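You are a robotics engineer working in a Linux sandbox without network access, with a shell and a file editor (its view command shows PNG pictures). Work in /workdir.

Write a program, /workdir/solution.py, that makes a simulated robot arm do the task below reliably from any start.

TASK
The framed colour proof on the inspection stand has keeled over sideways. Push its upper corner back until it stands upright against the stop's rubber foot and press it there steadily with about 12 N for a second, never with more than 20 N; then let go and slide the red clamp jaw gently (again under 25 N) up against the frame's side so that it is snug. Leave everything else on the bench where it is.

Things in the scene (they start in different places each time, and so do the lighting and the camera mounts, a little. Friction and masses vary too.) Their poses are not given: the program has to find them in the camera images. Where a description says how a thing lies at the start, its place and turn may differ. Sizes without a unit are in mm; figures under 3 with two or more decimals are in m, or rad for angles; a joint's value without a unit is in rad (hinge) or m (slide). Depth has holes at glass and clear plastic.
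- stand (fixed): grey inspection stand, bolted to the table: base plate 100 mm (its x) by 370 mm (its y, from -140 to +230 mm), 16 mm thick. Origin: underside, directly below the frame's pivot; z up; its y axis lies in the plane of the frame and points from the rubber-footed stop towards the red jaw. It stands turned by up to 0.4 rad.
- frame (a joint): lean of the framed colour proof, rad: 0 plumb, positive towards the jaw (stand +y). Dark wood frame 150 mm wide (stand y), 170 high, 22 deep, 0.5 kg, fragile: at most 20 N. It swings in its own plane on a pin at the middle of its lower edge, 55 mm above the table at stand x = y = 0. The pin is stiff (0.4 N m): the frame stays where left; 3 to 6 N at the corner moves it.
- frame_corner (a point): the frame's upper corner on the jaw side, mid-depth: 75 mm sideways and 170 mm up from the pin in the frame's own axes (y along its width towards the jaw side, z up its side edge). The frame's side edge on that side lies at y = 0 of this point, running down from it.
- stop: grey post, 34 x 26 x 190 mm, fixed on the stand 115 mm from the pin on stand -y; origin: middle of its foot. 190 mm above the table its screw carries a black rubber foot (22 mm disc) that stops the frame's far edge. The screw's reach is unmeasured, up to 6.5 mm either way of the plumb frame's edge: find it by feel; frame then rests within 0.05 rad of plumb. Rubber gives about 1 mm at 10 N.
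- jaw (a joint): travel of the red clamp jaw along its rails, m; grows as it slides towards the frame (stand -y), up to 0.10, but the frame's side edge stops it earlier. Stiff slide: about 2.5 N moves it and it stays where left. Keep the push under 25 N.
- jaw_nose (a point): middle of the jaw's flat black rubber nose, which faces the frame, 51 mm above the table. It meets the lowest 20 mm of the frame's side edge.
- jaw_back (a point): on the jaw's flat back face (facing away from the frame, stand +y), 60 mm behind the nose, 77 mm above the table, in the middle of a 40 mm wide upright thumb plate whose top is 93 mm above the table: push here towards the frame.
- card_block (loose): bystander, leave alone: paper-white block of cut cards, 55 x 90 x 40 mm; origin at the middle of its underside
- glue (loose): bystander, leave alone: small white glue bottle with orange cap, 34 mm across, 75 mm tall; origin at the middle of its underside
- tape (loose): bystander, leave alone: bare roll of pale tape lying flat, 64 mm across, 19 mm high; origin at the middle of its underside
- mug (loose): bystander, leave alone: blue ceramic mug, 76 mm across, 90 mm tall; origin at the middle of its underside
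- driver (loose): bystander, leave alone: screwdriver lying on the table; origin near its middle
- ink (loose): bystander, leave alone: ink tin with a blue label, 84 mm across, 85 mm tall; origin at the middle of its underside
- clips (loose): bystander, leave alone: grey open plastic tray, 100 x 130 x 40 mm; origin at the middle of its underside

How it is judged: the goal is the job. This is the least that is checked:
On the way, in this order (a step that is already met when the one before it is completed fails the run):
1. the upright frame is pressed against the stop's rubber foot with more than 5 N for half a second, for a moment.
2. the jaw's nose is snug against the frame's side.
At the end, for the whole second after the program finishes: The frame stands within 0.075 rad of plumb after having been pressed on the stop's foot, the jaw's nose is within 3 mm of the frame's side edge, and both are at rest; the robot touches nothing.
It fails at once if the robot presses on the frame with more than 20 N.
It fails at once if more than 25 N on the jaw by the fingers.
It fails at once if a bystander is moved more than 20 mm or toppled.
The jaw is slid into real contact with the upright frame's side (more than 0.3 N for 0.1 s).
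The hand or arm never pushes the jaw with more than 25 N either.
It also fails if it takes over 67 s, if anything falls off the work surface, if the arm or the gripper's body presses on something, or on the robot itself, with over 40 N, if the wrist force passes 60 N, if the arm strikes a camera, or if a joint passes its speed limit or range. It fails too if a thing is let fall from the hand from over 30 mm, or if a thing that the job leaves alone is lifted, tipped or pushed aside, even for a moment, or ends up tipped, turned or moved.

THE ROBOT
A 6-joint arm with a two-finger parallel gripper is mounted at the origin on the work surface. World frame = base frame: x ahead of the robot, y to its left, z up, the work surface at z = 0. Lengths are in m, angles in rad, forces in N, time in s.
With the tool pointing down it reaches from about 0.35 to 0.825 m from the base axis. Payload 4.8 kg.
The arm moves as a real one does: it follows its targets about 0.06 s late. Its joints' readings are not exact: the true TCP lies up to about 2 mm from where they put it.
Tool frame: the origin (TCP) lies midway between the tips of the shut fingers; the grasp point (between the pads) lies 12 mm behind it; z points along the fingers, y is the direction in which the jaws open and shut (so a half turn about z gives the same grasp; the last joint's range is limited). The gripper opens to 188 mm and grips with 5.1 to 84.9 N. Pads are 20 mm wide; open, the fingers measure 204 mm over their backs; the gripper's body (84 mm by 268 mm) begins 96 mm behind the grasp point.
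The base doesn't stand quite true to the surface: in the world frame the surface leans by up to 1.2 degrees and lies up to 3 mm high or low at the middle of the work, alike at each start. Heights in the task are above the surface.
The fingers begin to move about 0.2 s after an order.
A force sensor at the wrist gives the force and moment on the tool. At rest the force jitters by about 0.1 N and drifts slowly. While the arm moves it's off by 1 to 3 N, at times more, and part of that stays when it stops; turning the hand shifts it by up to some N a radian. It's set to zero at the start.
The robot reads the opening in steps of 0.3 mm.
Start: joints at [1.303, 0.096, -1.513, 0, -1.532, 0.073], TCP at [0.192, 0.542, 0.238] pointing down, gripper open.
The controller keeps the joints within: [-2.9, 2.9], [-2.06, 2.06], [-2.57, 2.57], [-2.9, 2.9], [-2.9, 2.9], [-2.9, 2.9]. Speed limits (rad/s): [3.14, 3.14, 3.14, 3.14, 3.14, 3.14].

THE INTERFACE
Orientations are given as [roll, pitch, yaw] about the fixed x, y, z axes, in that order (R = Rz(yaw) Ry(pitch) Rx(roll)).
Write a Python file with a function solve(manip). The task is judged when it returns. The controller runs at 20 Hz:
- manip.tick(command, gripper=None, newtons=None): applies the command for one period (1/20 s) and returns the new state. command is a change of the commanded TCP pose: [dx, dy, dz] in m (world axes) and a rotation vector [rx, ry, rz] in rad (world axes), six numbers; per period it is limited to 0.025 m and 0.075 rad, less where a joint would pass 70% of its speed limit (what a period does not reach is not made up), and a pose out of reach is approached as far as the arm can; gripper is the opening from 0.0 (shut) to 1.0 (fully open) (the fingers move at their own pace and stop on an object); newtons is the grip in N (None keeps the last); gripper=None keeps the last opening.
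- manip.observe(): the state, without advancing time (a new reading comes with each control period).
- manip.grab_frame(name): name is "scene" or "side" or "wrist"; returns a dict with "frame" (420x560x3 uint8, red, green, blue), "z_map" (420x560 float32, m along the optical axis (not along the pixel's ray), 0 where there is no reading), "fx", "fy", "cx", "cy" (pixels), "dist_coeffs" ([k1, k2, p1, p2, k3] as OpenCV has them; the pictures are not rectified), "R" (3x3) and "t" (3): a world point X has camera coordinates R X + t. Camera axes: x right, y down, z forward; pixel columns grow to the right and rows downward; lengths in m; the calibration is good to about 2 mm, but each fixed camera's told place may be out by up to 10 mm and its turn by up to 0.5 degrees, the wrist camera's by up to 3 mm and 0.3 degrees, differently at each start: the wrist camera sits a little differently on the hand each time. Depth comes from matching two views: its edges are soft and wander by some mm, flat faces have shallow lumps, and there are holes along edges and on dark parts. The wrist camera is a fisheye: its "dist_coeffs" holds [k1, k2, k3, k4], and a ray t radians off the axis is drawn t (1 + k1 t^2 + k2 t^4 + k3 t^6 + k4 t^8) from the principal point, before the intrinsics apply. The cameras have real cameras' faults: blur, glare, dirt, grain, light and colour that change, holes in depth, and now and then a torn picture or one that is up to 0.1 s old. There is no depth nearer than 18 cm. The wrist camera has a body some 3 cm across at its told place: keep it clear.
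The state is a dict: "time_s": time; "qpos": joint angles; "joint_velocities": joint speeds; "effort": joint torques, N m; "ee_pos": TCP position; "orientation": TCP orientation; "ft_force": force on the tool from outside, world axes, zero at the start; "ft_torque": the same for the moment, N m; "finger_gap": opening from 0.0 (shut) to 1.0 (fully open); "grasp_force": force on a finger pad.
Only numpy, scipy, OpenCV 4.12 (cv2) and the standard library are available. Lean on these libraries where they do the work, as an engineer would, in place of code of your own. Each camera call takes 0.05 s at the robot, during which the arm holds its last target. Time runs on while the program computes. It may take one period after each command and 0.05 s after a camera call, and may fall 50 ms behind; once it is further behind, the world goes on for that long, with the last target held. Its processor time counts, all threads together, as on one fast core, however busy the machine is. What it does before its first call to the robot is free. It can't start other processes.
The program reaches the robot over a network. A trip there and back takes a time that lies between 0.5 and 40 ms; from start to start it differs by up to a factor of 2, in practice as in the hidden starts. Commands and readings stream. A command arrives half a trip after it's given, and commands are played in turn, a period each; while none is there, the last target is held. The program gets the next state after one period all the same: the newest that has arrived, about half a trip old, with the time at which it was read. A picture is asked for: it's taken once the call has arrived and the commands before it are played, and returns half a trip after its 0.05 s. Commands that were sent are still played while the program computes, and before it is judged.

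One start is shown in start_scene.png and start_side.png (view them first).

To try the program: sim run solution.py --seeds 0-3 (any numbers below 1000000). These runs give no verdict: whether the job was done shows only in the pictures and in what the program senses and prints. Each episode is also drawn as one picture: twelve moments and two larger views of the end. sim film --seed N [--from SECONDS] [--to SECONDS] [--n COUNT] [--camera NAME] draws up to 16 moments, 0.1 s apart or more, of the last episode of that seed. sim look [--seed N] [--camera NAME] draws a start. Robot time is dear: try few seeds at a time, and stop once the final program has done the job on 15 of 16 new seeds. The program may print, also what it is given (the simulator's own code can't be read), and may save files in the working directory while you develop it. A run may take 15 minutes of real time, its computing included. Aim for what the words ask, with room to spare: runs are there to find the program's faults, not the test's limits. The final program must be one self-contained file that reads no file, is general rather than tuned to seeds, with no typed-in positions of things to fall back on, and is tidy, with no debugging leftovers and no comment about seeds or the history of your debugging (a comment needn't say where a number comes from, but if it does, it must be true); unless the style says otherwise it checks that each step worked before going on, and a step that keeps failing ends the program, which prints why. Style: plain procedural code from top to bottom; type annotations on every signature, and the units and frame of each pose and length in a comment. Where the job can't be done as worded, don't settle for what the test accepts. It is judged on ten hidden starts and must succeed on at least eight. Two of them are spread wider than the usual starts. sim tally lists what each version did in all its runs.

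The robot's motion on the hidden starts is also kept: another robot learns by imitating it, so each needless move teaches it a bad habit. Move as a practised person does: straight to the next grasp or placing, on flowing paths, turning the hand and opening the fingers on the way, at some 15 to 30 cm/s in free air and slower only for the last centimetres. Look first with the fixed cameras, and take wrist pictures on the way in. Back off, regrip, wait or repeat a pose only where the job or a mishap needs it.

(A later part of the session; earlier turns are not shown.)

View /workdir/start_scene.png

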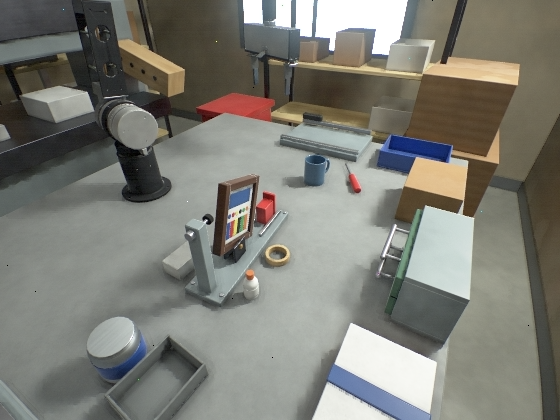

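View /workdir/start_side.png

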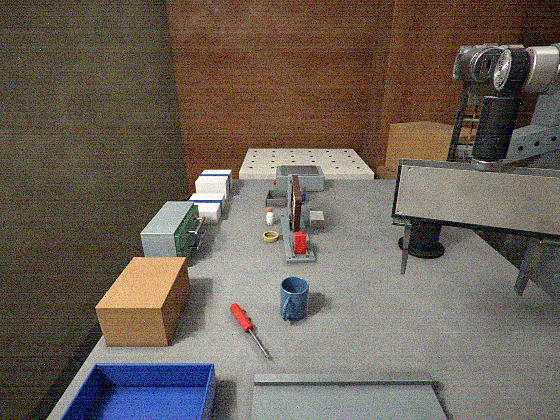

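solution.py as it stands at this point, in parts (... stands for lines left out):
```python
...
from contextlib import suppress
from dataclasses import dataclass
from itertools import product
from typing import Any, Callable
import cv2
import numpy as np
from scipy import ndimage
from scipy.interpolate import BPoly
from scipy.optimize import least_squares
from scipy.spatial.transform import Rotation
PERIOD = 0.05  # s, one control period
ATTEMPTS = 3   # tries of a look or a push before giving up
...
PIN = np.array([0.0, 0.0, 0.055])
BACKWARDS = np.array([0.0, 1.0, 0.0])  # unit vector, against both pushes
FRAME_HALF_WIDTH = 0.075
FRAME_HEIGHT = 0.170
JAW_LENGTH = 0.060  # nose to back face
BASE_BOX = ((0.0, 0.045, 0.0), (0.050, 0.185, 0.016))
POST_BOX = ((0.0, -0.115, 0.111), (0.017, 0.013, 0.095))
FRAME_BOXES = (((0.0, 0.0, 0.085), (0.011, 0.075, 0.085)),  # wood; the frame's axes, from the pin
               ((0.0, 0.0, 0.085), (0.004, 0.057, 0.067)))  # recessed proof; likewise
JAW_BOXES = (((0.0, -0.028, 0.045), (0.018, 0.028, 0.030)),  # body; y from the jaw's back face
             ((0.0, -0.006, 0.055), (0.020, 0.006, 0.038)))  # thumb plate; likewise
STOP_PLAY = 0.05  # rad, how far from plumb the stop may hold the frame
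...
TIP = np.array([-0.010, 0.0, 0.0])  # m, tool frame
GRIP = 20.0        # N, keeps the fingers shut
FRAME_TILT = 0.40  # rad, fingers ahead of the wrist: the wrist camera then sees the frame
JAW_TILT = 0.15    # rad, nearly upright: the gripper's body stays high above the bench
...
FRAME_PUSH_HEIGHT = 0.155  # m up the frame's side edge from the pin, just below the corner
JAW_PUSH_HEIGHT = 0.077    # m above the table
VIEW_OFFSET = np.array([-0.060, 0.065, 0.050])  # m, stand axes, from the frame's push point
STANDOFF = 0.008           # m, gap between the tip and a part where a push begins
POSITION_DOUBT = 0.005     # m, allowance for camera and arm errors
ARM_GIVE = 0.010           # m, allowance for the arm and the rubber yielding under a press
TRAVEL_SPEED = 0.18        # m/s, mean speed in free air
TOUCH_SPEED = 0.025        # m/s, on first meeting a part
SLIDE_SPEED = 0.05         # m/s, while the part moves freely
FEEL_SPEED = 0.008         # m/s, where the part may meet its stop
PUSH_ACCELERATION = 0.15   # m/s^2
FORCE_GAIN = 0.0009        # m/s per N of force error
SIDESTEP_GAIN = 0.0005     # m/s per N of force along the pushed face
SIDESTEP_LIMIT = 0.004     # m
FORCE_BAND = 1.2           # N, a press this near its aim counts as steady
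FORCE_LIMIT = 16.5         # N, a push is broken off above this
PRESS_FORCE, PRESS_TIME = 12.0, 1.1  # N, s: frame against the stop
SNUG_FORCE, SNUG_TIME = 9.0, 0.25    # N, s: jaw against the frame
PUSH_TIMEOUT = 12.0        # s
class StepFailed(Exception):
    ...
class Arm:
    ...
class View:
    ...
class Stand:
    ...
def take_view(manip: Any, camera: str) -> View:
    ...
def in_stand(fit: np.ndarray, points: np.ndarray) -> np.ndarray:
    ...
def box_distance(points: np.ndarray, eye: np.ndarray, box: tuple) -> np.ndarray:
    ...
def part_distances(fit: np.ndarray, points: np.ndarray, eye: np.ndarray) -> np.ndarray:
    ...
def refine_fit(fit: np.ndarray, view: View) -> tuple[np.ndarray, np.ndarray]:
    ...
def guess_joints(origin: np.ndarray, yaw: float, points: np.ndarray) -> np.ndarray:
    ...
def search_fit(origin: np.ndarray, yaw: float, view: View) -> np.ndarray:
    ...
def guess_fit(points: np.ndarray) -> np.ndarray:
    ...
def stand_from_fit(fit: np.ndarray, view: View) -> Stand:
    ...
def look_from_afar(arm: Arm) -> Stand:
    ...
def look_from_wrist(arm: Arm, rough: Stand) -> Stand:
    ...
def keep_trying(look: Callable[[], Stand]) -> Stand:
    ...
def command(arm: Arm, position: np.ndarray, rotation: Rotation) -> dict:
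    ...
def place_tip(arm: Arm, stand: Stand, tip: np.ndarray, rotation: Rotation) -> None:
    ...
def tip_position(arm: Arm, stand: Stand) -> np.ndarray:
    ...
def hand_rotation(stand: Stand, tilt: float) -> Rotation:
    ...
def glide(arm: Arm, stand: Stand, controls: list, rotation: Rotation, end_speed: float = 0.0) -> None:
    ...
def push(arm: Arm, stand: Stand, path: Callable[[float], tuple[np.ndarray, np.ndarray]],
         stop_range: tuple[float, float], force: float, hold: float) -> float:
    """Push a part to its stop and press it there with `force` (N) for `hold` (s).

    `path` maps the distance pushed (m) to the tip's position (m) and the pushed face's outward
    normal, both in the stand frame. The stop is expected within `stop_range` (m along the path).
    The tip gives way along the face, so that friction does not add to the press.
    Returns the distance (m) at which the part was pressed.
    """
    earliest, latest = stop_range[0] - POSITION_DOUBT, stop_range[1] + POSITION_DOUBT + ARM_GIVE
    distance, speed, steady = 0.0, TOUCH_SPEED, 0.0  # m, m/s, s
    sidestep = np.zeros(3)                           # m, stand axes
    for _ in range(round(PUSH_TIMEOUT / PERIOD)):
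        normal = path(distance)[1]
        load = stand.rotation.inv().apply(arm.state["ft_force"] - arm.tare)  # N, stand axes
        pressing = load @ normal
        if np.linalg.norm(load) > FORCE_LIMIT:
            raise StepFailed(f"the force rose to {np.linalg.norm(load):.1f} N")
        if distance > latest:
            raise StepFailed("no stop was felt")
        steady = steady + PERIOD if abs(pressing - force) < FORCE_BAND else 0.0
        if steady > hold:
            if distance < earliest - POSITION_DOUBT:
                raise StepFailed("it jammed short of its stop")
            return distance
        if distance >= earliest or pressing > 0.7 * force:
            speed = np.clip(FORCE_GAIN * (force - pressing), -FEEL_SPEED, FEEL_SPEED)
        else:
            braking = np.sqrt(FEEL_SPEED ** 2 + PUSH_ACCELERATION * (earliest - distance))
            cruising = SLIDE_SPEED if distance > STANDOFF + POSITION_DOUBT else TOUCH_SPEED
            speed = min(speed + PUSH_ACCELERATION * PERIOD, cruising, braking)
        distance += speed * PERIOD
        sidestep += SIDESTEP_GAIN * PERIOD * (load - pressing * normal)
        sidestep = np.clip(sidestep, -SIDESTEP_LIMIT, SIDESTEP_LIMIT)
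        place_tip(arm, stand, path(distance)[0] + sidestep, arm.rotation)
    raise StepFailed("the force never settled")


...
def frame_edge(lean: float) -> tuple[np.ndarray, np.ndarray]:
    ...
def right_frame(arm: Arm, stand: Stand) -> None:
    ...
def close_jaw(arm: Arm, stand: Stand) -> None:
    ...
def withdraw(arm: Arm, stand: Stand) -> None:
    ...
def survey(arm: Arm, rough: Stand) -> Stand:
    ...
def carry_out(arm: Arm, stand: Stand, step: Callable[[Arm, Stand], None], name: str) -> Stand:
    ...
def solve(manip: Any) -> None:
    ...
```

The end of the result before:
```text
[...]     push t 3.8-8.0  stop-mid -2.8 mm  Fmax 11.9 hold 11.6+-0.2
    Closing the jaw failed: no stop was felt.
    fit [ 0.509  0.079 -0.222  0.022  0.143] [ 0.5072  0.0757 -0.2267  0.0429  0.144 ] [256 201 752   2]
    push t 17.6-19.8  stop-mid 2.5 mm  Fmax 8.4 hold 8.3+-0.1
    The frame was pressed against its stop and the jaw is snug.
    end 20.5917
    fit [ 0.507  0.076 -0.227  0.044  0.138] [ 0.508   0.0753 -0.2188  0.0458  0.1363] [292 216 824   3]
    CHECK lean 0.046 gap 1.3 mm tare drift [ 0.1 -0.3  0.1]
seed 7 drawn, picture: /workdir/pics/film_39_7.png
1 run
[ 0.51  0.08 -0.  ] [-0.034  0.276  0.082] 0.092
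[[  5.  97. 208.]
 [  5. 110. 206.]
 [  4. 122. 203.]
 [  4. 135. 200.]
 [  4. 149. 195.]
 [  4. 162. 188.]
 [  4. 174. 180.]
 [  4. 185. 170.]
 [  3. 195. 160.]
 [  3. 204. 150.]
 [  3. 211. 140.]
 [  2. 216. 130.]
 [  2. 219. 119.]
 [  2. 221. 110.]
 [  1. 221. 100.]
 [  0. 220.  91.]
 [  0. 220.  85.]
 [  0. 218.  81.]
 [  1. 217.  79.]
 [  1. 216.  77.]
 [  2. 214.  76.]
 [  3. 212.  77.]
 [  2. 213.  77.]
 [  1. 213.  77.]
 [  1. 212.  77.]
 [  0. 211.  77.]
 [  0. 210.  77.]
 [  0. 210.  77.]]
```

```bash
cd /workdir; python3 - <<'E'
s=open('solution.py').read()
s=s.replace("force: float, hold: float) -> float:","force: float, hold: float) -> None:")
s=s.replace("    Returns the distance (m) at which the part was pressed.\n","")
s=s.replace("            return distance\n",'''            print(f"Pressed with {pressing:.1f} N, {1000 * (distance - np.mean(stop_range)):+.1f} mm "
                  "from the middle of the stop's expected range.")
            return
''')
open('solution.py','w').write(s)
E
cat solution.py; sim run solution.py --seeds 200-207
```

```text
"""Stand the framed proof up against its stop, then slide the clamp jaw snug against it.

Both pushes are made with the leading edge of the shut fingertips, called "the tip" below.

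Units: m, rad, N, s. Frames:
  world  the robot's base frame.
  table  the world frame tilted and lifted so that the work surface is z = 0.
  stand  origin on the table below the pin, y from the stop to the jaw, z up.
"""
from contextlib import suppress
from dataclasses import dataclass
from itertools import product
from typing import Any, Callable

import cv2
import numpy as np
from scipy import ndimage
from scipy.interpolate import BPoly
from scipy.optimize import least_squares
from scipy.spatial.transform import Rotation

PERIOD = 0.05  # s, one control period
ATTEMPTS = 3   # tries of a look or a push before giving up

# The stand: m, stand frame unless noted. A box is (centre, half sizes).
PIN = np.array([0.0, 0.0, 0.055])
BACKWARDS = np.array([0.0, 1.0, 0.0])  # unit vector, against both pushes
FRAME_HALF_WIDTH = 0.075
FRAME_HEIGHT = 0.170
JAW_LENGTH = 0.060  # nose to back face
BASE_BOX = ((0.0, 0.045, 0.0), (0.050, 0.185, 0.016))
POST_BOX = ((0.0, -0.115, 0.111), (0.017, 0.013, 0.095))
FRAME_BOXES = (((0.0, 0.0, 0.085), (0.011, 0.075, 0.085)),  # wood; the frame's axes, from the pin
               ((0.0, 0.0, 0.085), (0.004, 0.057, 0.067)))  # recessed proof; likewise
JAW_BOXES = (((0.0, -0.028, 0.045), (0.018, 0.028, 0.030)),  # body; y from the jaw's back face
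             ((0.0, -0.006, 0.055), (0.020, 0.006, 0.038)))  # thumb plate; likewise
STOP_PLAY = 0.05  # rad, how far from plumb the stop may hold the frame

# The hand.
TIP = np.array([-0.010, 0.0, 0.0])  # m, tool frame
GRIP = 20.0        # N, keeps the fingers shut
FRAME_TILT = 0.40  # rad, fingers ahead of the wrist: the wrist camera then sees the frame
JAW_TILT = 0.15    # rad, nearly upright: the gripper's body stays high above the bench

# The pushes.
FRAME_PUSH_HEIGHT = 0.155  # m up the frame's side edge from the pin, just below the corner
JAW_PUSH_HEIGHT = 0.077    # m above the table
VIEW_OFFSET = np.array([-0.060, 0.065, 0.050])  # m, stand axes, from the frame's push point
STANDOFF = 0.008           # m, gap between the tip and a part where a push begins
POSITION_DOUBT = 0.005     # m, allowance for camera and arm errors
ARM_GIVE = 0.010           # m, allowance for the arm and the rubber yielding under a press
TRAVEL_SPEED = 0.18        # m/s, mean speed in free air
TOUCH_SPEED = 0.025        # m/s, on first meeting a part
SLIDE_SPEED = 0.05         # m/s, while the part moves freely
FEEL_SPEED = 0.008         # m/s, where the part may meet its stop
PUSH_ACCELERATION = 0.15   # m/s^2
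FORCE_GAIN = 0.0009        # m/s per N of force error
SIDESTEP_GAIN = 0.0005     # m/s per N of force along the pushed face
SIDESTEP_LIMIT = 0.004     # m
FORCE_BAND = 1.2           # N, a press this near its aim counts as steady
FORCE_LIMIT = 16.5         # N, a push is broken off above this
PRESS_FORCE, PRESS_TIME = 12.0, 1.1  # N, s: frame against the stop
SNUG_FORCE, SNUG_TIME = 9.0, 0.25    # N, s: jaw against the frame
PUSH_TIMEOUT = 12.0        # s


class StepFailed(Exception):
    """A step did not work; the message says why."""


@dataclass
class Arm:
    manip: Any
    state: dict            # newest reading
    position: np.ndarray   # commanded TCP position, m, world
    rotation: Rotation     # commanded TCP orientation, world
    tare: np.ndarray       # force reading with nothing touched, N, world


@dataclass
class View:
    points: np.ndarray     # depth points, m, table frame
    eye: np.ndarray        # camera centre, m, table frame
    rotation: Rotation     # the table frame's orientation, world
    origin: np.ndarray     # the table frame's origin, m, world


@dataclass
class Stand:
    origin: np.ndarray     # m, world
    rotation: Rotation     # stand axes, world
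    lean: float            # rad, the frame's lean towards the jaw
    jaw_back: float        # m, stand y of the jaw's back face


# ---------------------------------------------------------------- seeing
# A "fit" is [x, y (m, table frame), yaw (rad, table frame), lean (rad), jaw_back (m, stand y)].

def take_view(manip: Any, camera: str) -> View:
    """Take a depth picture and level its points against the table seen in it."""
    shot = manip.grab_frame(camera)
    rows, cols = 2 * np.array(np.nonzero(shot["z_map"][::2, ::2] > 0))
    if len(rows) < 2000:
        raise StepFailed(f"the {camera} camera gives too little depth")
    depth = shot["z_map"][rows, cols, None]
    matrix = np.array([[shot["fx"], 0, shot["cx"]], [0, shot["fy"], shot["cy"]], [0, 0, 1]])
    undistort = cv2.fisheye.undistortPoints if camera == "wrist" else cv2.undistortPoints
    rays = undistort(np.c_[cols, rows].astype(float)[:, None], matrix, shot["dist_coeffs"])[:, 0]
    points = (np.c_[rays * depth, depth] - shot["t"]) @ shot["R"]  # m, world
    eye = -shot["t"] @ shot["R"]                                   # m, world
    radius = np.hypot(points[:, 0], points[:, 1])
    off_fingers = np.linalg.norm(points - eye, axis=1) > 0.23
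    points = points[(radius > 0.25) & (radius < 0.90) & off_fingers]

    low = points[np.abs(points[:, 2]) < 0.035][::3]
    design = np.c_[low[:, :2], np.ones(len(low))]
    flat = np.ones(len(low), bool)
    for tolerance in (0.012, 0.006, 0.003, 0.003):
        if flat.sum() < 200:
            raise StepFailed(f"the {camera} camera does not see the table")
        plane = np.linalg.lstsq(design[flat], low[flat, 2], rcond=None)[0]
        flat = np.abs(design @ plane - low[:, 2]) < tolerance
    rotation = Rotation.from_rotvec([plane[1], -plane[0], 0.0])
    origin = np.array([0.0, 0.0, plane[2]])
    return View(rotation.inv().apply(points - origin), rotation.inv().apply(eye - origin),
                rotation, origin)


def in_stand(fit: np.ndarray, points: np.ndarray) -> np.ndarray:
    """Points (m) from the table frame into the stand frame."""
    return (points - [fit[0], fit[1], 0.0]) @ Rotation.from_euler("z", fit[2]).as_matrix()


def box_distance(points: np.ndarray, eye: np.ndarray, box: tuple) -> np.ndarray:
    """Distance (m) from points to the faces of a box that face the eye; all in the box's axes."""
    centre, half = np.array(box)
    offset, towards = points - centre, eye - centre
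    beside = np.maximum(np.abs(offset) - half, 0.0) ** 2
    squared = beside.sum(axis=1, keepdims=True) - beside + (offset - np.sign(towards) * half) ** 2
    return np.sqrt(np.maximum(squared[:, np.abs(towards) > half].min(axis=1, initial=1.0), 0.0))


def part_distances(fit: np.ndarray, points: np.ndarray, eye: np.ndarray) -> np.ndarray:
    """Distances (m) from points (table frame) to the frame, jaw, base and post; a row for each."""
    fixed = in_stand(fit, np.vstack([points, eye]))
    frame = (fixed - PIN) @ Rotation.from_euler("x", -fit[3]).as_matrix()
    jaw = fixed - [0.0, fit[4], 0.0]
    parts = ((frame, FRAME_BOXES), (jaw, JAW_BOXES), (fixed, [BASE_BOX]), (fixed, [POST_BOX]))
    return np.array([np.min([box_distance(local[:-1], local[-1], box) for box in boxes], axis=0)
                     for local, boxes in parts])


def refine_fit(fit: np.ndarray, view: View) -> tuple[np.ndarray, np.ndarray]:
    """Fit the model to a view. Also counts the points lying on the frame, jaw, base and post."""
    for margin, scale in ((0.025, 0.006), (0.008, 0.002)):  # m
        x, y, z = in_stand(fit, view.points).T
        near = (np.abs(x) < 0.05 + margin) & (np.abs(y - 0.045) < 0.185 + margin)
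        points = view.points[near & (z > 0.005) & (z < 0.27)]
        if len(points) < 100:
            raise StepFailed("the stand is hidden from the camera")
        fit = least_squares(lambda trial: part_distances(trial, points, view.eye).min(axis=0), fit,
                            loss="cauchy", f_scale=scale, x_scale=[1, 1, 8, 8, 1],
                            ftol=1e-4, max_nfev=20).x
    return fit, (part_distances(fit, points, view.eye) < 0.003).sum(axis=1)


def guess_joints(origin: np.ndarray, yaw: float, points: np.ndarray) -> np.ndarray:
    """Make a first fit from the stand's origin (m), its yaw (rad) and points (m), all table frame."""
    x, y, z = in_stand(np.array([origin[0], origin[1], yaw]), points).T
    upper_frame = (np.abs(x) < 0.035) & (np.abs(y - 0.05) < 0.12) & (z > 0.11) & (z < 0.25)
    thumb_plate = (np.abs(x) < 0.035) & (y > 0.115) & (y < 0.235) & (np.abs(z - 0.087) < 0.008)
    if upper_frame.sum() < 20 or thumb_plate.sum() < 3:
        raise StepFailed("the frame or the jaw is not in the picture")
    corner_y = np.percentile(y[upper_frame], 98)
    lean = (np.arcsin(corner_y / np.hypot(FRAME_HALF_WIDTH, FRAME_HEIGHT))
            - np.arctan2(FRAME_HALF_WIDTH, FRAME_HEIGHT))
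    return np.array([origin[0], origin[1], yaw, lean, np.median(y[thumb_plate]) + 0.004])


def search_fit(origin: np.ndarray, yaw: float, view: View) -> np.ndarray:
    """The first fit that explains most points, from a grid round a rough origin (m, table frame)."""
    x, y, z = in_stand(np.array([origin[0], origin[1], yaw]), view.points).T
    points = view.points[(np.abs(x) < 0.08) & (y > -0.05) & (y < 0.27) & (z > 0.008) & (z < 0.27)]
    turn = Rotation.from_euler("z", yaw)
    fits = []
    for across, along in product(np.linspace(-0.02, 0.02, 5), np.linspace(-0.03, 0.03, 7)):  # m
        with suppress(StepFailed):
            fits.append(guess_joints(origin + turn.apply([across, along, 0.0]), yaw, points))
    if not fits:
        raise StepFailed("the frame or the jaw is not in the picture")
    return min(fits, key=lambda fit: np.minimum(
        part_distances(fit, points[::2], view.eye).min(axis=0), 0.01).sum())


def guess_fit(points: np.ndarray) -> np.ndarray:
    """Find the stand in points (m, table frame): its post and frame form a tall, thin wall."""
    tall = points[(points[:, 2] > 0.11) & (points[:, 2] < 0.30)]
    cells = tuple(((tall[:, :2] + 1.0) / 0.01).astype(int).T)
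    counts = np.zeros((200, 200), int)
    np.add.at(counts, cells, 1)
    labels = ndimage.label(ndimage.binary_dilation(counts > 1, iterations=3))[0][cells]
    for wall in sorted((tall[labels == k] for k in np.unique(labels) if k), key=len, reverse=True):
        if len(wall) < 60:
            break
        variances, axes = np.linalg.eigh(np.cov(wall[:, :2].T))
        thickness, length = np.sqrt(variances)
        if thickness > 0.02 or length < 0.04 or not 0.20 < np.percentile(wall[:, 2], 98) < 0.28:
            continue
        along = axes[:, 1] * np.sign(axes[1, 1])  # the stand is turned well under a right angle
        middle = wall[:, :2].mean(axis=0)
        post_back = np.percentile((wall[:, :2] - middle) @ along, 3)
        origin = middle + along * (post_back - POST_BOX[0][1] + POST_BOX[1][1])
        return guess_joints(origin, np.arctan2(-along[0], along[1]), points)
    raise StepFailed("the fixed cameras do not show the stand")


def stand_from_fit(fit: np.ndarray, view: View) -> Stand:
    """Express a fit made in a view's table frame in the world frame."""
    return Stand(view.origin + view.rotation.apply([fit[0], fit[1], 0.0]),
                 view.rotation * Rotation.from_euler("z", fit[2]), fit[3], fit[4])


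def look_from_afar(arm: Arm) -> Stand:
    """Locate the stand to about a centimetre with the two fixed cameras."""
    views = [take_view(arm.manip, camera) for camera in ("scene", "side")]
    guess = guess_fit(np.vstack([view.points for view in views]))
    (scene, scene_hits), (side, side_hits) = (refine_fit(guess, view) for view in views)
    if (scene_hits + side_hits)[0] < 60 or np.linalg.norm(scene[:2] - side[:2]) > 0.04:
        raise StepFailed("the fixed cameras do not agree on the stand")
    return stand_from_fit((scene + side) / 2, views[0])


def look_from_wrist(arm: Arm, rough: Stand) -> Stand:
    """With the arm at rest: tare the force sensor and locate the stand to a few millimetres."""
    arm.tare = np.mean([command(arm, arm.position, arm.rotation)["ft_force"] for _ in range(3)], axis=0)
    view = take_view(arm.manip, "wrist")
    arm.state = arm.manip.observe()
    arm.position = np.array(arm.state["ee_pos"])
    origin = view.rotation.inv().apply(rough.origin - view.origin)  # m, table frame
    yaw = (view.rotation.inv() * rough.rotation).as_euler("xyz")[2]
    fit, hits = refine_fit(search_fit(origin, yaw, view), view)
    possible = -2 * STOP_PLAY < fit[3] < 0.7 and fit[4] > FRAME_HALF_WIDTH + JAW_LENGTH - POSITION_DOUBT
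    agrees = np.linalg.norm(fit[:2] - origin[:2]) < 0.05 and abs(fit[2] - yaw) < 0.1
    if min(hits[:3]) < 40 or not possible or not agrees:
        raise StepFailed("the wrist camera does not confirm the frame and the jaw")
    return stand_from_fit(fit, view)


def keep_trying(look: Callable[[], Stand]) -> Stand:
    """Repeat a look that a bad picture spoilt."""
    for _ in range(ATTEMPTS - 1):
        try:
            return look()
        except StepFailed as failure:
            print(f"Looking again: {failure}.")
    return look()


# ---------------------------------------------------------------- moving

def command(arm: Arm, position: np.ndarray, rotation: Rotation) -> dict:
    """Command a TCP pose (m, world) for one period, fingers shut; returns the new state."""
    change = np.r_[position - arm.position, (rotation * arm.rotation.inv()).as_rotvec()]
    arm.state = arm.manip.tick(change, gripper=0.0, newtons=GRIP)
    arm.position, arm.rotation = position, rotation
    return arm.state


def place_tip(arm: Arm, stand: Stand, tip: np.ndarray, rotation: Rotation) -> None:
    """Command the tip to a point (m, stand frame), the hand to an orientation (world)."""
    command(arm, stand.origin + stand.rotation.apply(tip) - rotation.apply(TIP), rotation)


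def tip_position(arm: Arm, stand: Stand) -> np.ndarray:
    """Where the tip is commanded to be: m, stand frame."""
    return stand.rotation.inv().apply(arm.position + arm.rotation.apply(TIP) - stand.origin)


def hand_rotation(stand: Stand, tilt: float) -> Rotation:
    """Hand (world) across the stand, camera to stand +y, fingers tilted (rad) towards the stop."""
    return stand.rotation * Rotation.from_euler("zx", [-np.pi / 2, np.pi - tilt])


def glide(arm: Arm, stand: Stand, controls: list, rotation: Rotation, end_speed: float = 0.0) -> None:
    """Sweep the tip along a Bezier curve (controls: m, stand frame), turning the hand on the way."""
    curve = BPoly(np.array([tip_position(arm, stand), *controls])[:, None], [0.0, 1.0])
    length = np.linalg.norm(np.diff(curve(np.linspace(0.0, 1.0, 30)), axis=0), axis=1).sum()  # m
    start, turn = arm.rotation, (rotation * arm.rotation.inv()).as_rotvec()
    duration = max(length / TRAVEL_SPEED, np.sqrt(length / 0.15), np.linalg.norm(turn) / 0.6)  # s
    times = PERIOD * np.arange(1, np.ceil(duration / PERIOD) + 2)
    end_rate = end_speed / np.linalg.norm(curve(1.0, nu=1)) if end_speed else 0.0
    progress = BPoly.from_derivatives([0.0, times[-1]], [[0.0, 0.0, 0.0], [1.0, end_rate, 0.0]])
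    for share in progress(times):
        place_tip(arm, stand, curve(share), Rotation.from_rotvec(turn * share) * start)


def push(arm: Arm, stand: Stand, path: Callable[[float], tuple[np.ndarray, np.ndarray]],
         stop_range: tuple[float, float], force: float, hold: float) -> None:
    """Push a part to its stop and press it there with `force` (N) for `hold` (s).

    `path` maps the distance pushed (m) to the tip's position (m) and the pushed face's outward
    normal, both in the stand frame. The stop is expected within `stop_range` (m along the path).
    The tip gives way along the face, so that friction does not add to the press.
    """
    earliest, latest = stop_range[0] - POSITION_DOUBT, stop_range[1] + POSITION_DOUBT + ARM_GIVE
    distance, speed, steady = 0.0, TOUCH_SPEED, 0.0  # m, m/s, s
    sidestep = np.zeros(3)                           # m, stand axes
    for _ in range(round(PUSH_TIMEOUT / PERIOD)):
        normal = path(distance)[1]
        load = stand.rotation.inv().apply(arm.state["ft_force"] - arm.tare)  # N, stand axes
        pressing = load @ normal
        if np.linalg.norm(load) > FORCE_LIMIT:
            raise StepFailed(f"the force rose to {np.linalg.norm(load):.1f} N")
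        if distance > latest:
            raise StepFailed("no stop was felt")
        steady = steady + PERIOD if abs(pressing - force) < FORCE_BAND else 0.0
        if steady > hold:
            if distance < earliest - POSITION_DOUBT:
                raise StepFailed("it jammed short of its stop")
            print(f"Pressed with {pressing:.1f} N, {1000 * (distance - np.mean(stop_range)):+.1f} mm "
                  "from the middle of the stop's expected range.")
            return
        if distance >= earliest or pressing > 0.7 * force:
            speed = np.clip(FORCE_GAIN * (force - pressing), -FEEL_SPEED, FEEL_SPEED)
        else:
            braking = np.sqrt(FEEL_SPEED ** 2 + PUSH_ACCELERATION * (earliest - distance))
            cruising = SLIDE_SPEED if distance > STANDOFF + POSITION_DOUBT else TOUCH_SPEED
            speed = min(speed + PUSH_ACCELERATION * PERIOD, cruising, braking)
        distance += speed * PERIOD
        sidestep += SIDESTEP_GAIN * PERIOD * (load - pressing * normal)
        sidestep = np.clip(sidestep, -SIDESTEP_LIMIT, SIDESTEP_LIMIT)
        place_tip(arm, stand, path(distance)[0] + sidestep, arm.rotation)
    raise StepFailed("the force never settled")


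# ---------------------------------------------------------------- the job

def frame_edge(lean: float) -> tuple[np.ndarray, np.ndarray]:
    """The push point (m) on the frame's side edge and the edge's normal, stand frame, at a lean (rad)."""
    turn = Rotation.from_euler("x", -lean)
    return PIN + turn.apply([0.0, FRAME_HALF_WIDTH, FRAME_PUSH_HEIGHT]), turn.apply(BACKWARDS)


def right_frame(arm: Arm, stand: Stand) -> None:
    """Swing the frame up by its corner and press it against the stop."""
    radius = np.hypot(FRAME_HALF_WIDTH, FRAME_PUSH_HEIGHT)  # m, about the pin
    first = stand.lean + STANDOFF / FRAME_PUSH_HEIGHT       # rad, where the tip joins the arc
    start = frame_edge(first)[0]                            # m, stand frame
    glide(arm, stand, [start + 0.025 * BACKWARDS, start], hand_rotation(stand, FRAME_TILT), TOUCH_SPEED)
    push(arm, stand, lambda distance: frame_edge(first - distance / radius),
         (radius * (first - STOP_PLAY), radius * (first + STOP_PLAY)), PRESS_FORCE, PRESS_TIME)
    stand.lean = 0.0


def close_jaw(arm: Arm, stand: Stand) -> None:
    """Let go of the frame, reach over the jaw and slide it up against the frame."""
    start = np.array([0.0, stand.jaw_back + STANDOFF, JAW_PUSH_HEIGHT])  # m, stand frame
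    behind = start + 0.012 * BACKWARDS  # m, stand frame; tight, as things may stand past the base
    above = np.array([0.0, behind[1] + 0.01, tip_position(arm, stand)[2]])  # m, stand frame
    glide(arm, stand, [above, behind, start], hand_rotation(stand, JAW_TILT), TOUCH_SPEED)
    travel = start[1] - JAW_LENGTH - FRAME_HALF_WIDTH  # m
    push(arm, stand, lambda distance: (start - distance * BACKWARDS, BACKWARDS),
         (travel, travel), SNUG_FORCE, SNUG_TIME)


def withdraw(arm: Arm, stand: Stand) -> None:
    """Let go and lift the hand clear."""
    tip = tip_position(arm, stand)
    glide(arm, stand, [tip + [0.0, 0.025, 0.0], tip + [0.0, 0.03, 0.05]], arm.rotation)


def survey(arm: Arm, rough: Stand) -> Stand:
    """Bring the hand up to the frame's corner and measure the stand from there."""
    glide(arm, rough, [frame_edge(rough.lean)[0] + VIEW_OFFSET], hand_rotation(rough, FRAME_TILT))
    return keep_trying(lambda: look_from_wrist(arm, rough))


def carry_out(arm: Arm, stand: Stand, step: Callable[[Arm, Stand], None], name: str) -> Stand:
    """Do a push; after a mishap back off, look again and retry. Returns the stand as last measured."""
    for attempt in range(ATTEMPTS):
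        if attempt:
            stand = survey(arm, stand)
        try:
            step(arm, stand)
            return stand
        except StepFailed as failure:
            print(f"{name} failed: {failure}.")
            withdraw(arm, stand)
    raise StepFailed(f"{name.lower()} failed {ATTEMPTS} times")


def solve(manip: Any) -> None:
    """Look, right the frame, close the jaw, let go."""
    state = manip.observe()
    arm = Arm(manip, state, np.array(state["ee_pos"]), Rotation.from_euler("xyz", state["orientation"]),
              np.zeros(3))
    try:
        stand = survey(arm, keep_trying(lambda: look_from_afar(arm)))
        stand = carry_out(arm, stand, right_frame, "Righting the frame")
        stand = carry_out(arm, stand, close_jaw, "Closing the jaw")
    except StepFailed as failure:
        print(f"Giving up: {failure}.")
        return
    withdraw(arm, stand)
    print("The frame was pressed against its stop and the jaw is snug.")
seed 200: ran (17.1 s)
  peaks (forces smoothed over 0.04 s; joint_speed as a share of its limit): {'wrist_N': 11.89, 'joint_speed': 0.18}
  printed:
    Pressed with 11.8 N, +3.8 mm from the middle of the stop's expected range.
    Pressed with 8.1 N, +3.1 mm from the middle of the stop's expected range.
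    The frame was pressed against its stop and the jaw is snug.
seed 201: ran (16.35 s)
  peaks (forces smoothed over 0.04 s; joint_speed as a share of its limit): {'wrist_N': 12.29, 'joint_speed': 0.24}
  printed:
    Pressed with 12.1 N, +3.0 mm from the middle of the stop's expected range.
    Pressed with 8.0 N, +1.8 mm from the middle of the stop's expected range.
    The frame was pressed against its stop and the jaw is snug.
seed 202: ran (15.52 s)
  peaks (forces smoothed over 0.04 s; joint_speed as a share of its limit): {'wrist_N': 11.98, 'joint_speed': 0.25}
  printed:
    Pressed with 12.1 N, +2.5 mm from the middle of the stop's expected range.
    Pressed with 8.1 N, -0.4 mm from the middle of the stop's expected range.
    The frame was pressed against its stop and the jaw is snug.
seed 203: ran (14.81 s)
  peaks (forces smoothed over 0.04 s; joint_speed as a share of its limit): {'wrist_N': 12.05, 'joint_speed': 0.19}
  printed:
    Pressed with 12.0 N, -4.4 mm from the middle of the stop's expected range.
    Pressed with 8.2 N, +0.5 mm from the middle of the stop's expected range.
    The frame was pressed against its stop and the jaw is snug.
seed 204: ran (16.92 s)
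  peaks (forces smoothed over 0.04 s; joint_speed as a share of its limit): {'wrist_N': 12.05, 'joint_speed': 0.19}
  printed:
    Pressed with 11.7 N, +8.6 mm from the middle of the stop's expected range.
    Pressed with 8.1 N, +2.0 mm from the middle of the stop's expected range.
    The frame was pressed against its stop and the jaw is snug.
seed 205: ran (19.85 s)
  peaks (forces smoothed over 0.04 s; joint_speed as a share of its limit): {'wrist_N': 12.24, 'joint_speed': 0.19}
  printed:
    Pressed with 12.0 N, +11.4 mm from the middle of the stop's expected range.
    Pressed with 8.4 N, +5.1 mm from the middle of the stop's expected range.
    The frame was pressed against its stop and the jaw is snug.
seed 206: ran (18.05 s)
  peaks (forces smoothed over 0.04 s; joint_speed as a share of its limit): {'wrist_N': 11.67, 'joint_speed': 0.2}
  printed:
    Pressed with 11.9 N, +12.1 mm from the middle of the stop's expected range.
    Pressed with 8.4 N, +3.7 mm from the middle of the stop's expected range.
    The frame was pressed against its stop and the jaw is snug.
seed 207: ran (17.55 s)
  peaks (forces smoothed over 0.04 s; joint_speed as a share of its limit): {'wrist_N': 12.04, 'joint_speed': 0.23}
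  printed:
    Pressed with 11.8 N, +7.1 mm from the middle of the stop's expected range.
    Pressed with 8.4 N, +4.7 mm from the middle of the stop's expected range.
    The frame was pressed against its stop and the jaw is snug.
seed 200 drawn, picture: /workdir/pics/film_47_200.png
seed 201 drawn, picture: /workdir/pics/film_47_201.png
seed 202 drawn, picture: /workdir/pics/film_47_202.png
seed 203 drawn, picture: /workdir/pics/film_47_203.png
seed 204 drawn, picture: /workdir/pics/film_47_204.png
seed 205 drawn, picture: /workdir/pics/film_47_205.png
seed 206 drawn, picture: /workdir/pics/film_47_206.png
seed 207 drawn, picture: /workdir/pics/film_47_207.png
8 run
```

```bash
cd /workdir; sim run solution.py --seeds 208-215 | grep -v -e printed -e drawn; python3 - <<'E'
import cv2,glob,numpy as np
t=[]
for s in range(200,216):
    im=cv2.imread(glob.glob(f'pics/film_*_{s}.png')[0])
    a=cv2.resize(im[450+50:675,900+60:1200-15],(450,350),interpolation=cv2.INTER_CUBIC)
    b=cv2.resize(im[675+120:675+340,600+170:600+390],(350,350),interpolation=cv2.INTER_CUBIC)
    c=np.hstack([a,b]);cv2.putText(c,str(s),(5,25),0,.8,(0,255,255),2);t.append(c)
for k in(0,1):cv2.imwrite(f'm{k}.png',np.vstack([np.hstack(t[8*k+i:8*k+i+2]) for i in range(0,8,2)]))
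E
```

View /workdir/m0.png

View /workdir/m1.png

```text
seed 208: ran (16.92 s)
  peaks (forces smoothed over 0.04 s; joint_speed as a share of its limit): {'wrist_N': 12.12, 'joint_speed': 0.23}
    Pressed with 11.8 N, +1.6 mm from the middle of the stop's expected range.
    Pressed with 8.2 N, +3.6 mm from the middle of the stop's expected range.
    The frame was pressed against its stop and the jaw is snug.
seed 209: ran (15.68 s)
  peaks (forces smoothed over 0.04 s; joint_speed as a share of its limit): {'wrist_N': 11.9, 'joint_speed': 0.19}
    Pressed with 11.8 N, -0.1 mm from the middle of the stop's expected range.
    Pressed with 8.3 N, +3.4 mm from the middle of the stop's expected range.
    The frame was pressed against its stop and the jaw is snug.
seed 210: ran (16.49 s)
  peaks (forces smoothed over 0.04 s; joint_speed as a share of its limit): {'wrist_N': 11.77, 'joint_speed': 0.24}
    Pressed with 11.8 N, +2.2 mm from the middle of the stop's expected range.
    Pressed with 8.2 N, +1.2 mm from the middle of the stop's expected range.
    The frame was pressed against its stop and the jaw is snug.
seed 211: ran (14.85 s)
  peaks (forces smoothed over 0.04 s; joint_speed as a share of its limit): {'wrist_N': 12.35, 'joint_speed': 0.24}
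    Pressed with 11.2 N, -3.4 mm from the middle of the stop's expected range.
    Pressed with 8.0 N, +2.2 mm from the middle of the stop's expected range.
    The frame was pressed against its stop and the jaw is snug.
seed 212: ran (16.4 s)
  peaks (forces smoothed over 0.04 s; joint_speed as a share of its limit): {'wrist_N': 12.03, 'joint_speed': 0.27}
    Pressed with 11.9 N, +8.4 mm from the middle of the stop's expected range.
    Pressed with 8.3 N, -1.4 mm from the middle of the stop's expected range.
    The frame was pressed against its stop and the jaw is snug.
seed 213: ran (15.59 s, 0.06 s of it while the program computed)
  peaks (forces smoothed over 0.04 s; joint_speed as a share of its limit): {'wrist_N': 12.0, 'joint_speed': 0.21}
    Pressed with 12.0 N, -2.2 mm from the middle of the stop's expected range.
    Pressed with 8.3 N, +2.5 mm from the middle of the stop's expected range.
    The frame was pressed against its stop and the jaw is snug.
seed 214: ran (15.81 s)
  peaks (forces smoothed over 0.04 s; joint_speed as a share of its limit): {'wrist_N': 11.81, 'joint_speed': 0.28}
    Pressed with 11.8 N, -0.5 mm from the middle of the stop's expected range.
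    Pressed with 8.2 N, +0.8 mm from the middle of the stop's expected range.
    The frame was pressed against its stop and the jaw is snug.
seed 215: ran (18.36 s)
  peaks (forces smoothed over 0.04 s; joint_speed as a share of its limit): {'wrist_N': 11.84, 'joint_speed': 0.27}
    Pressed with 11.8 N, +12.1 mm from the middle of the stop's expected range.
    Pressed with 8.3 N, +1.8 mm from the middle of the stop's expected range.
    The frame was pressed against its stop and the jaw is snug.
8 run
```

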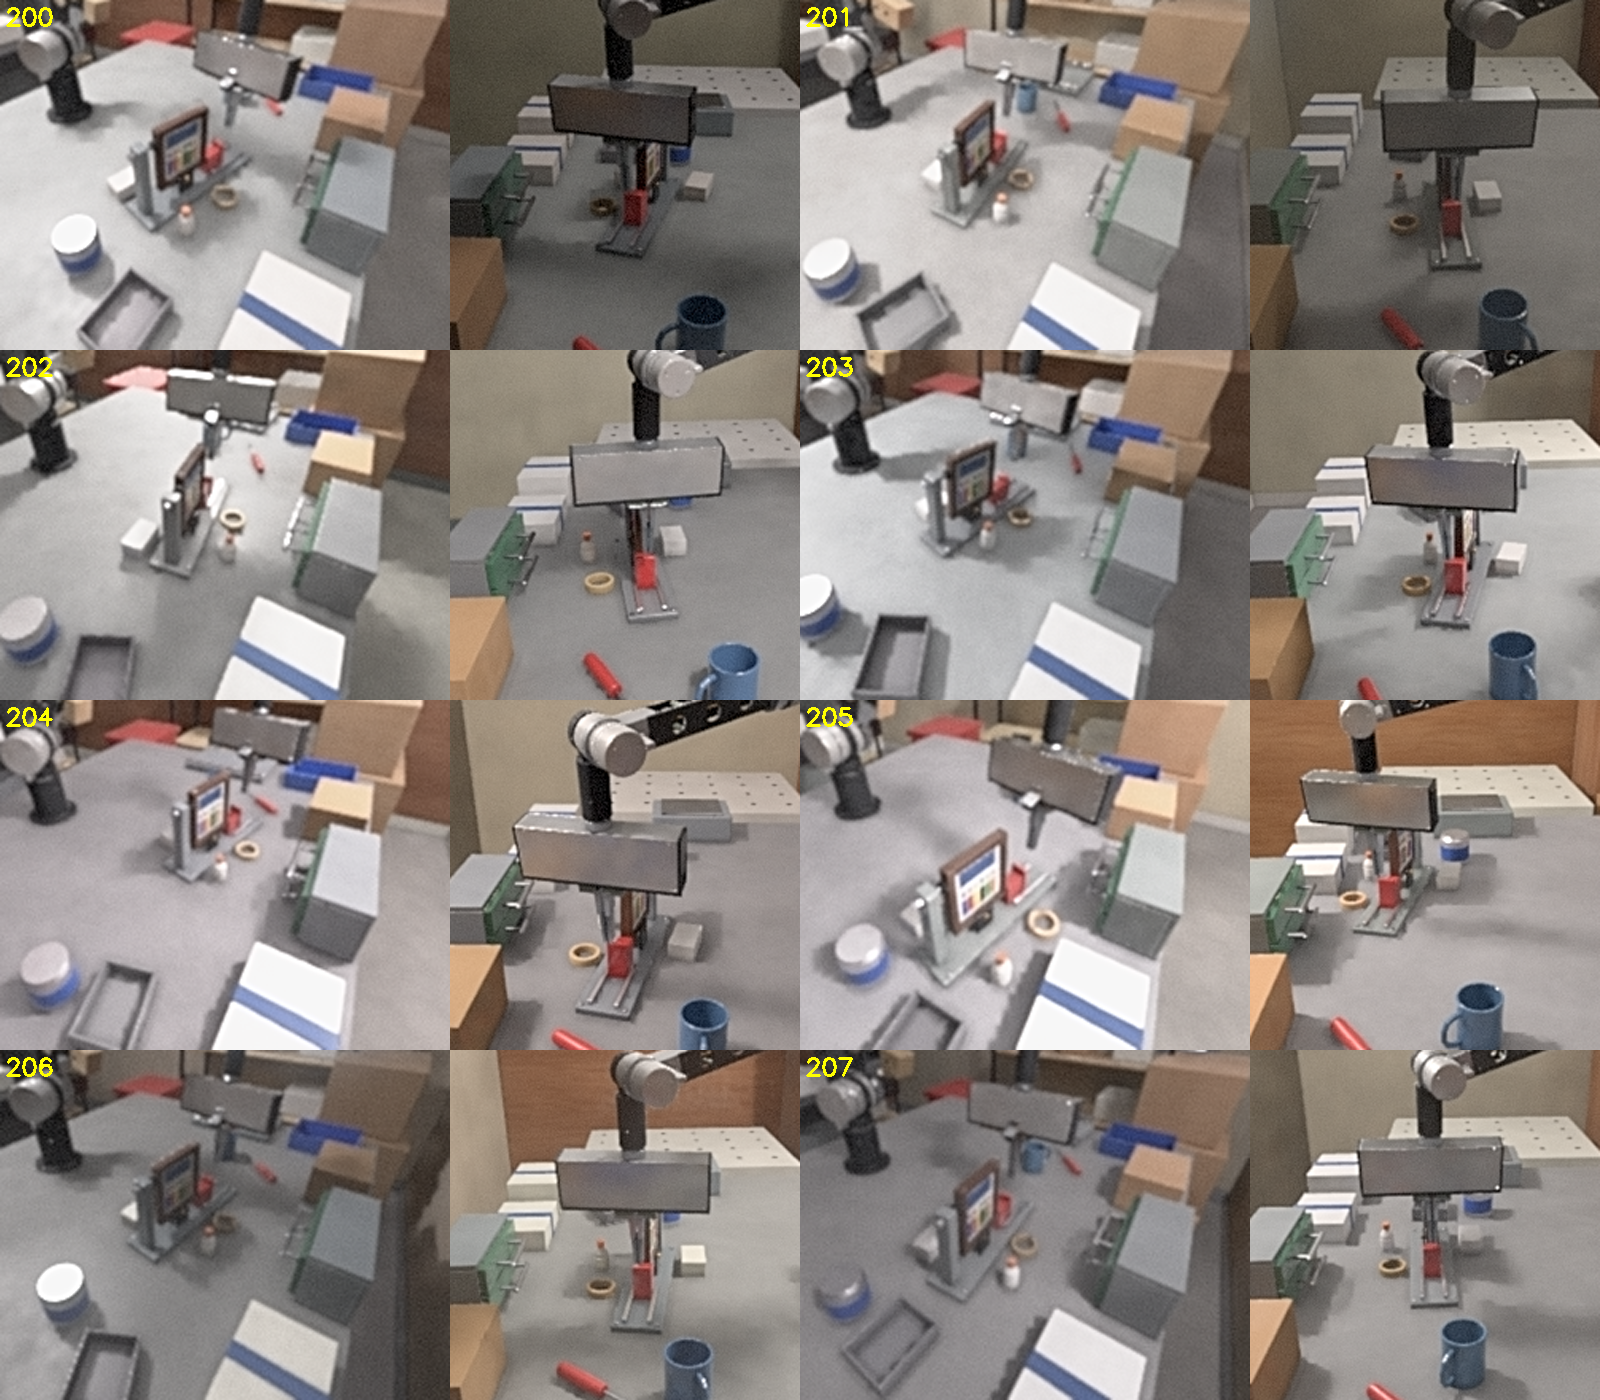

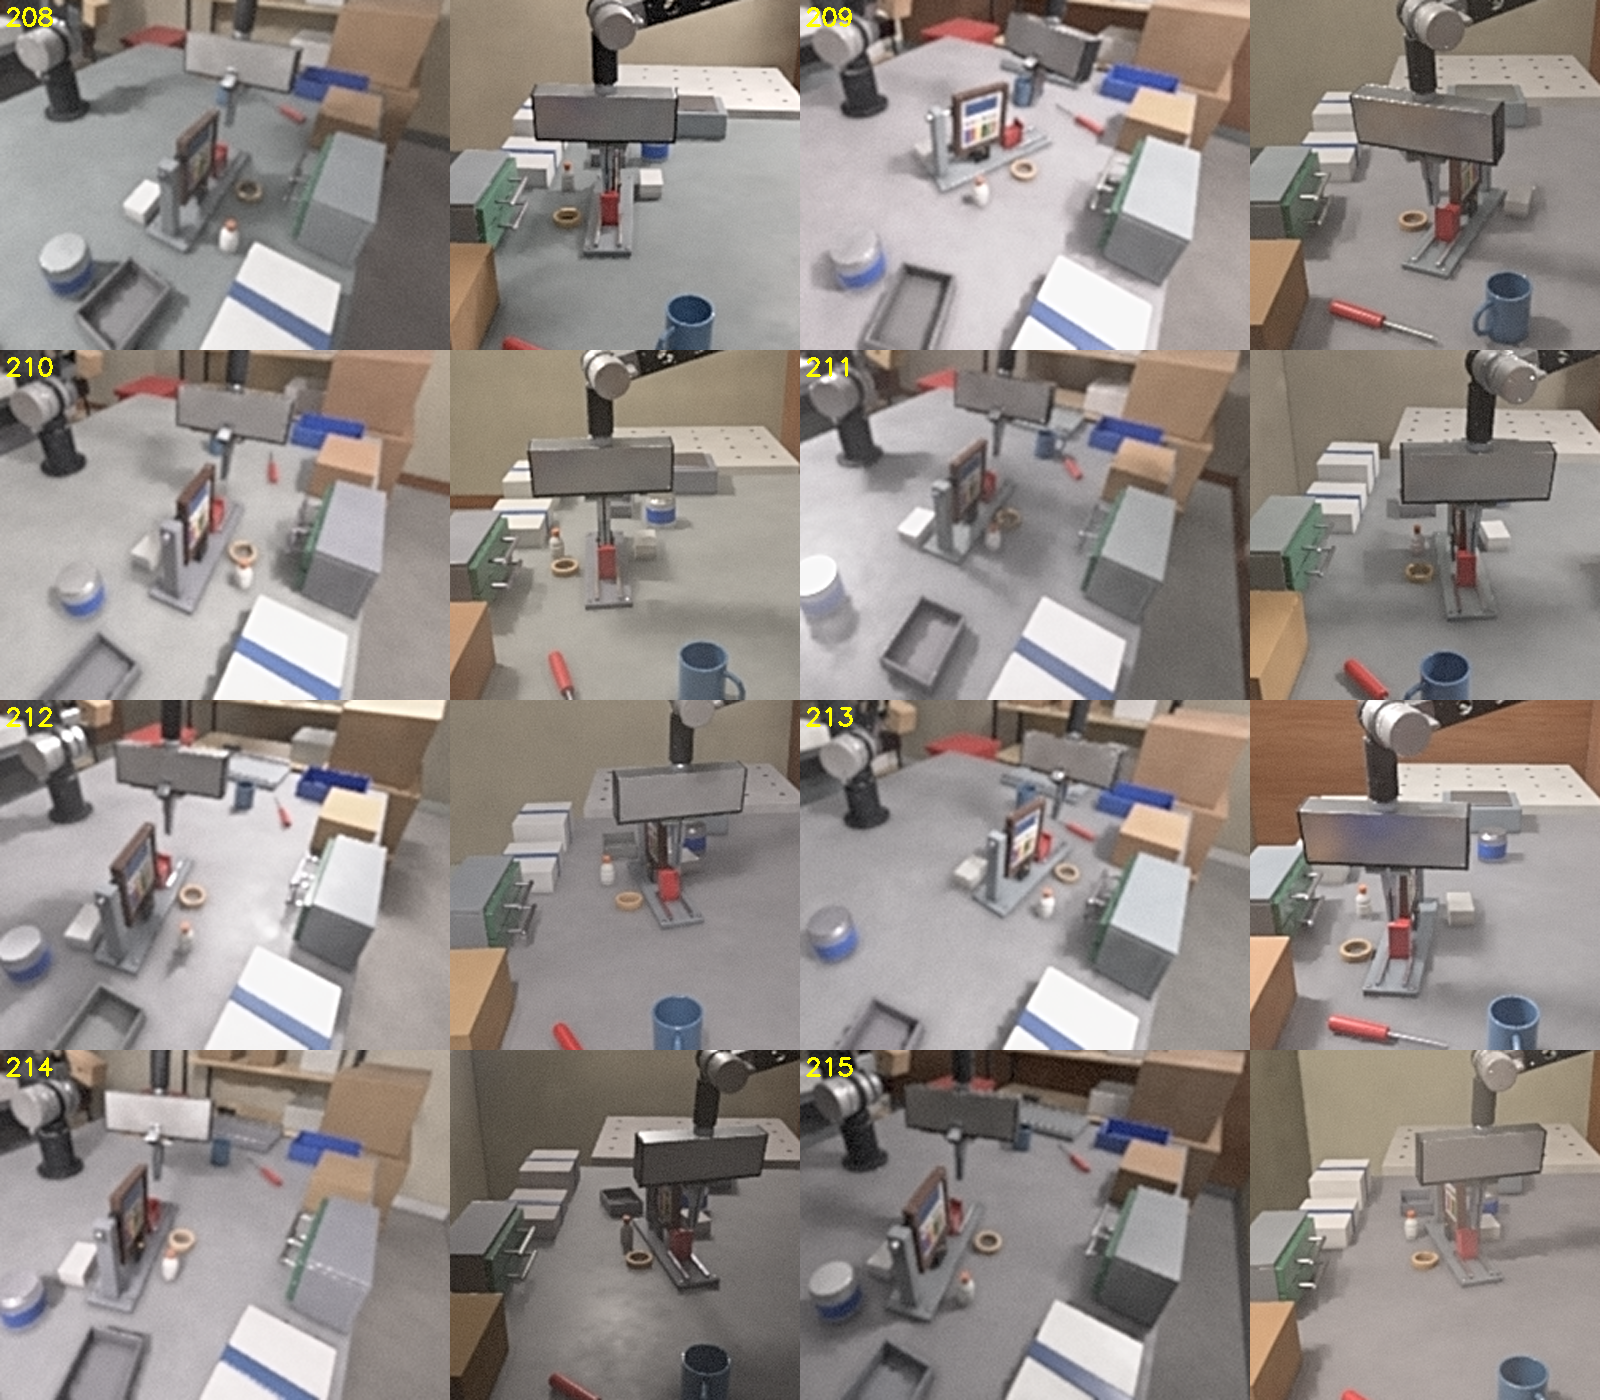

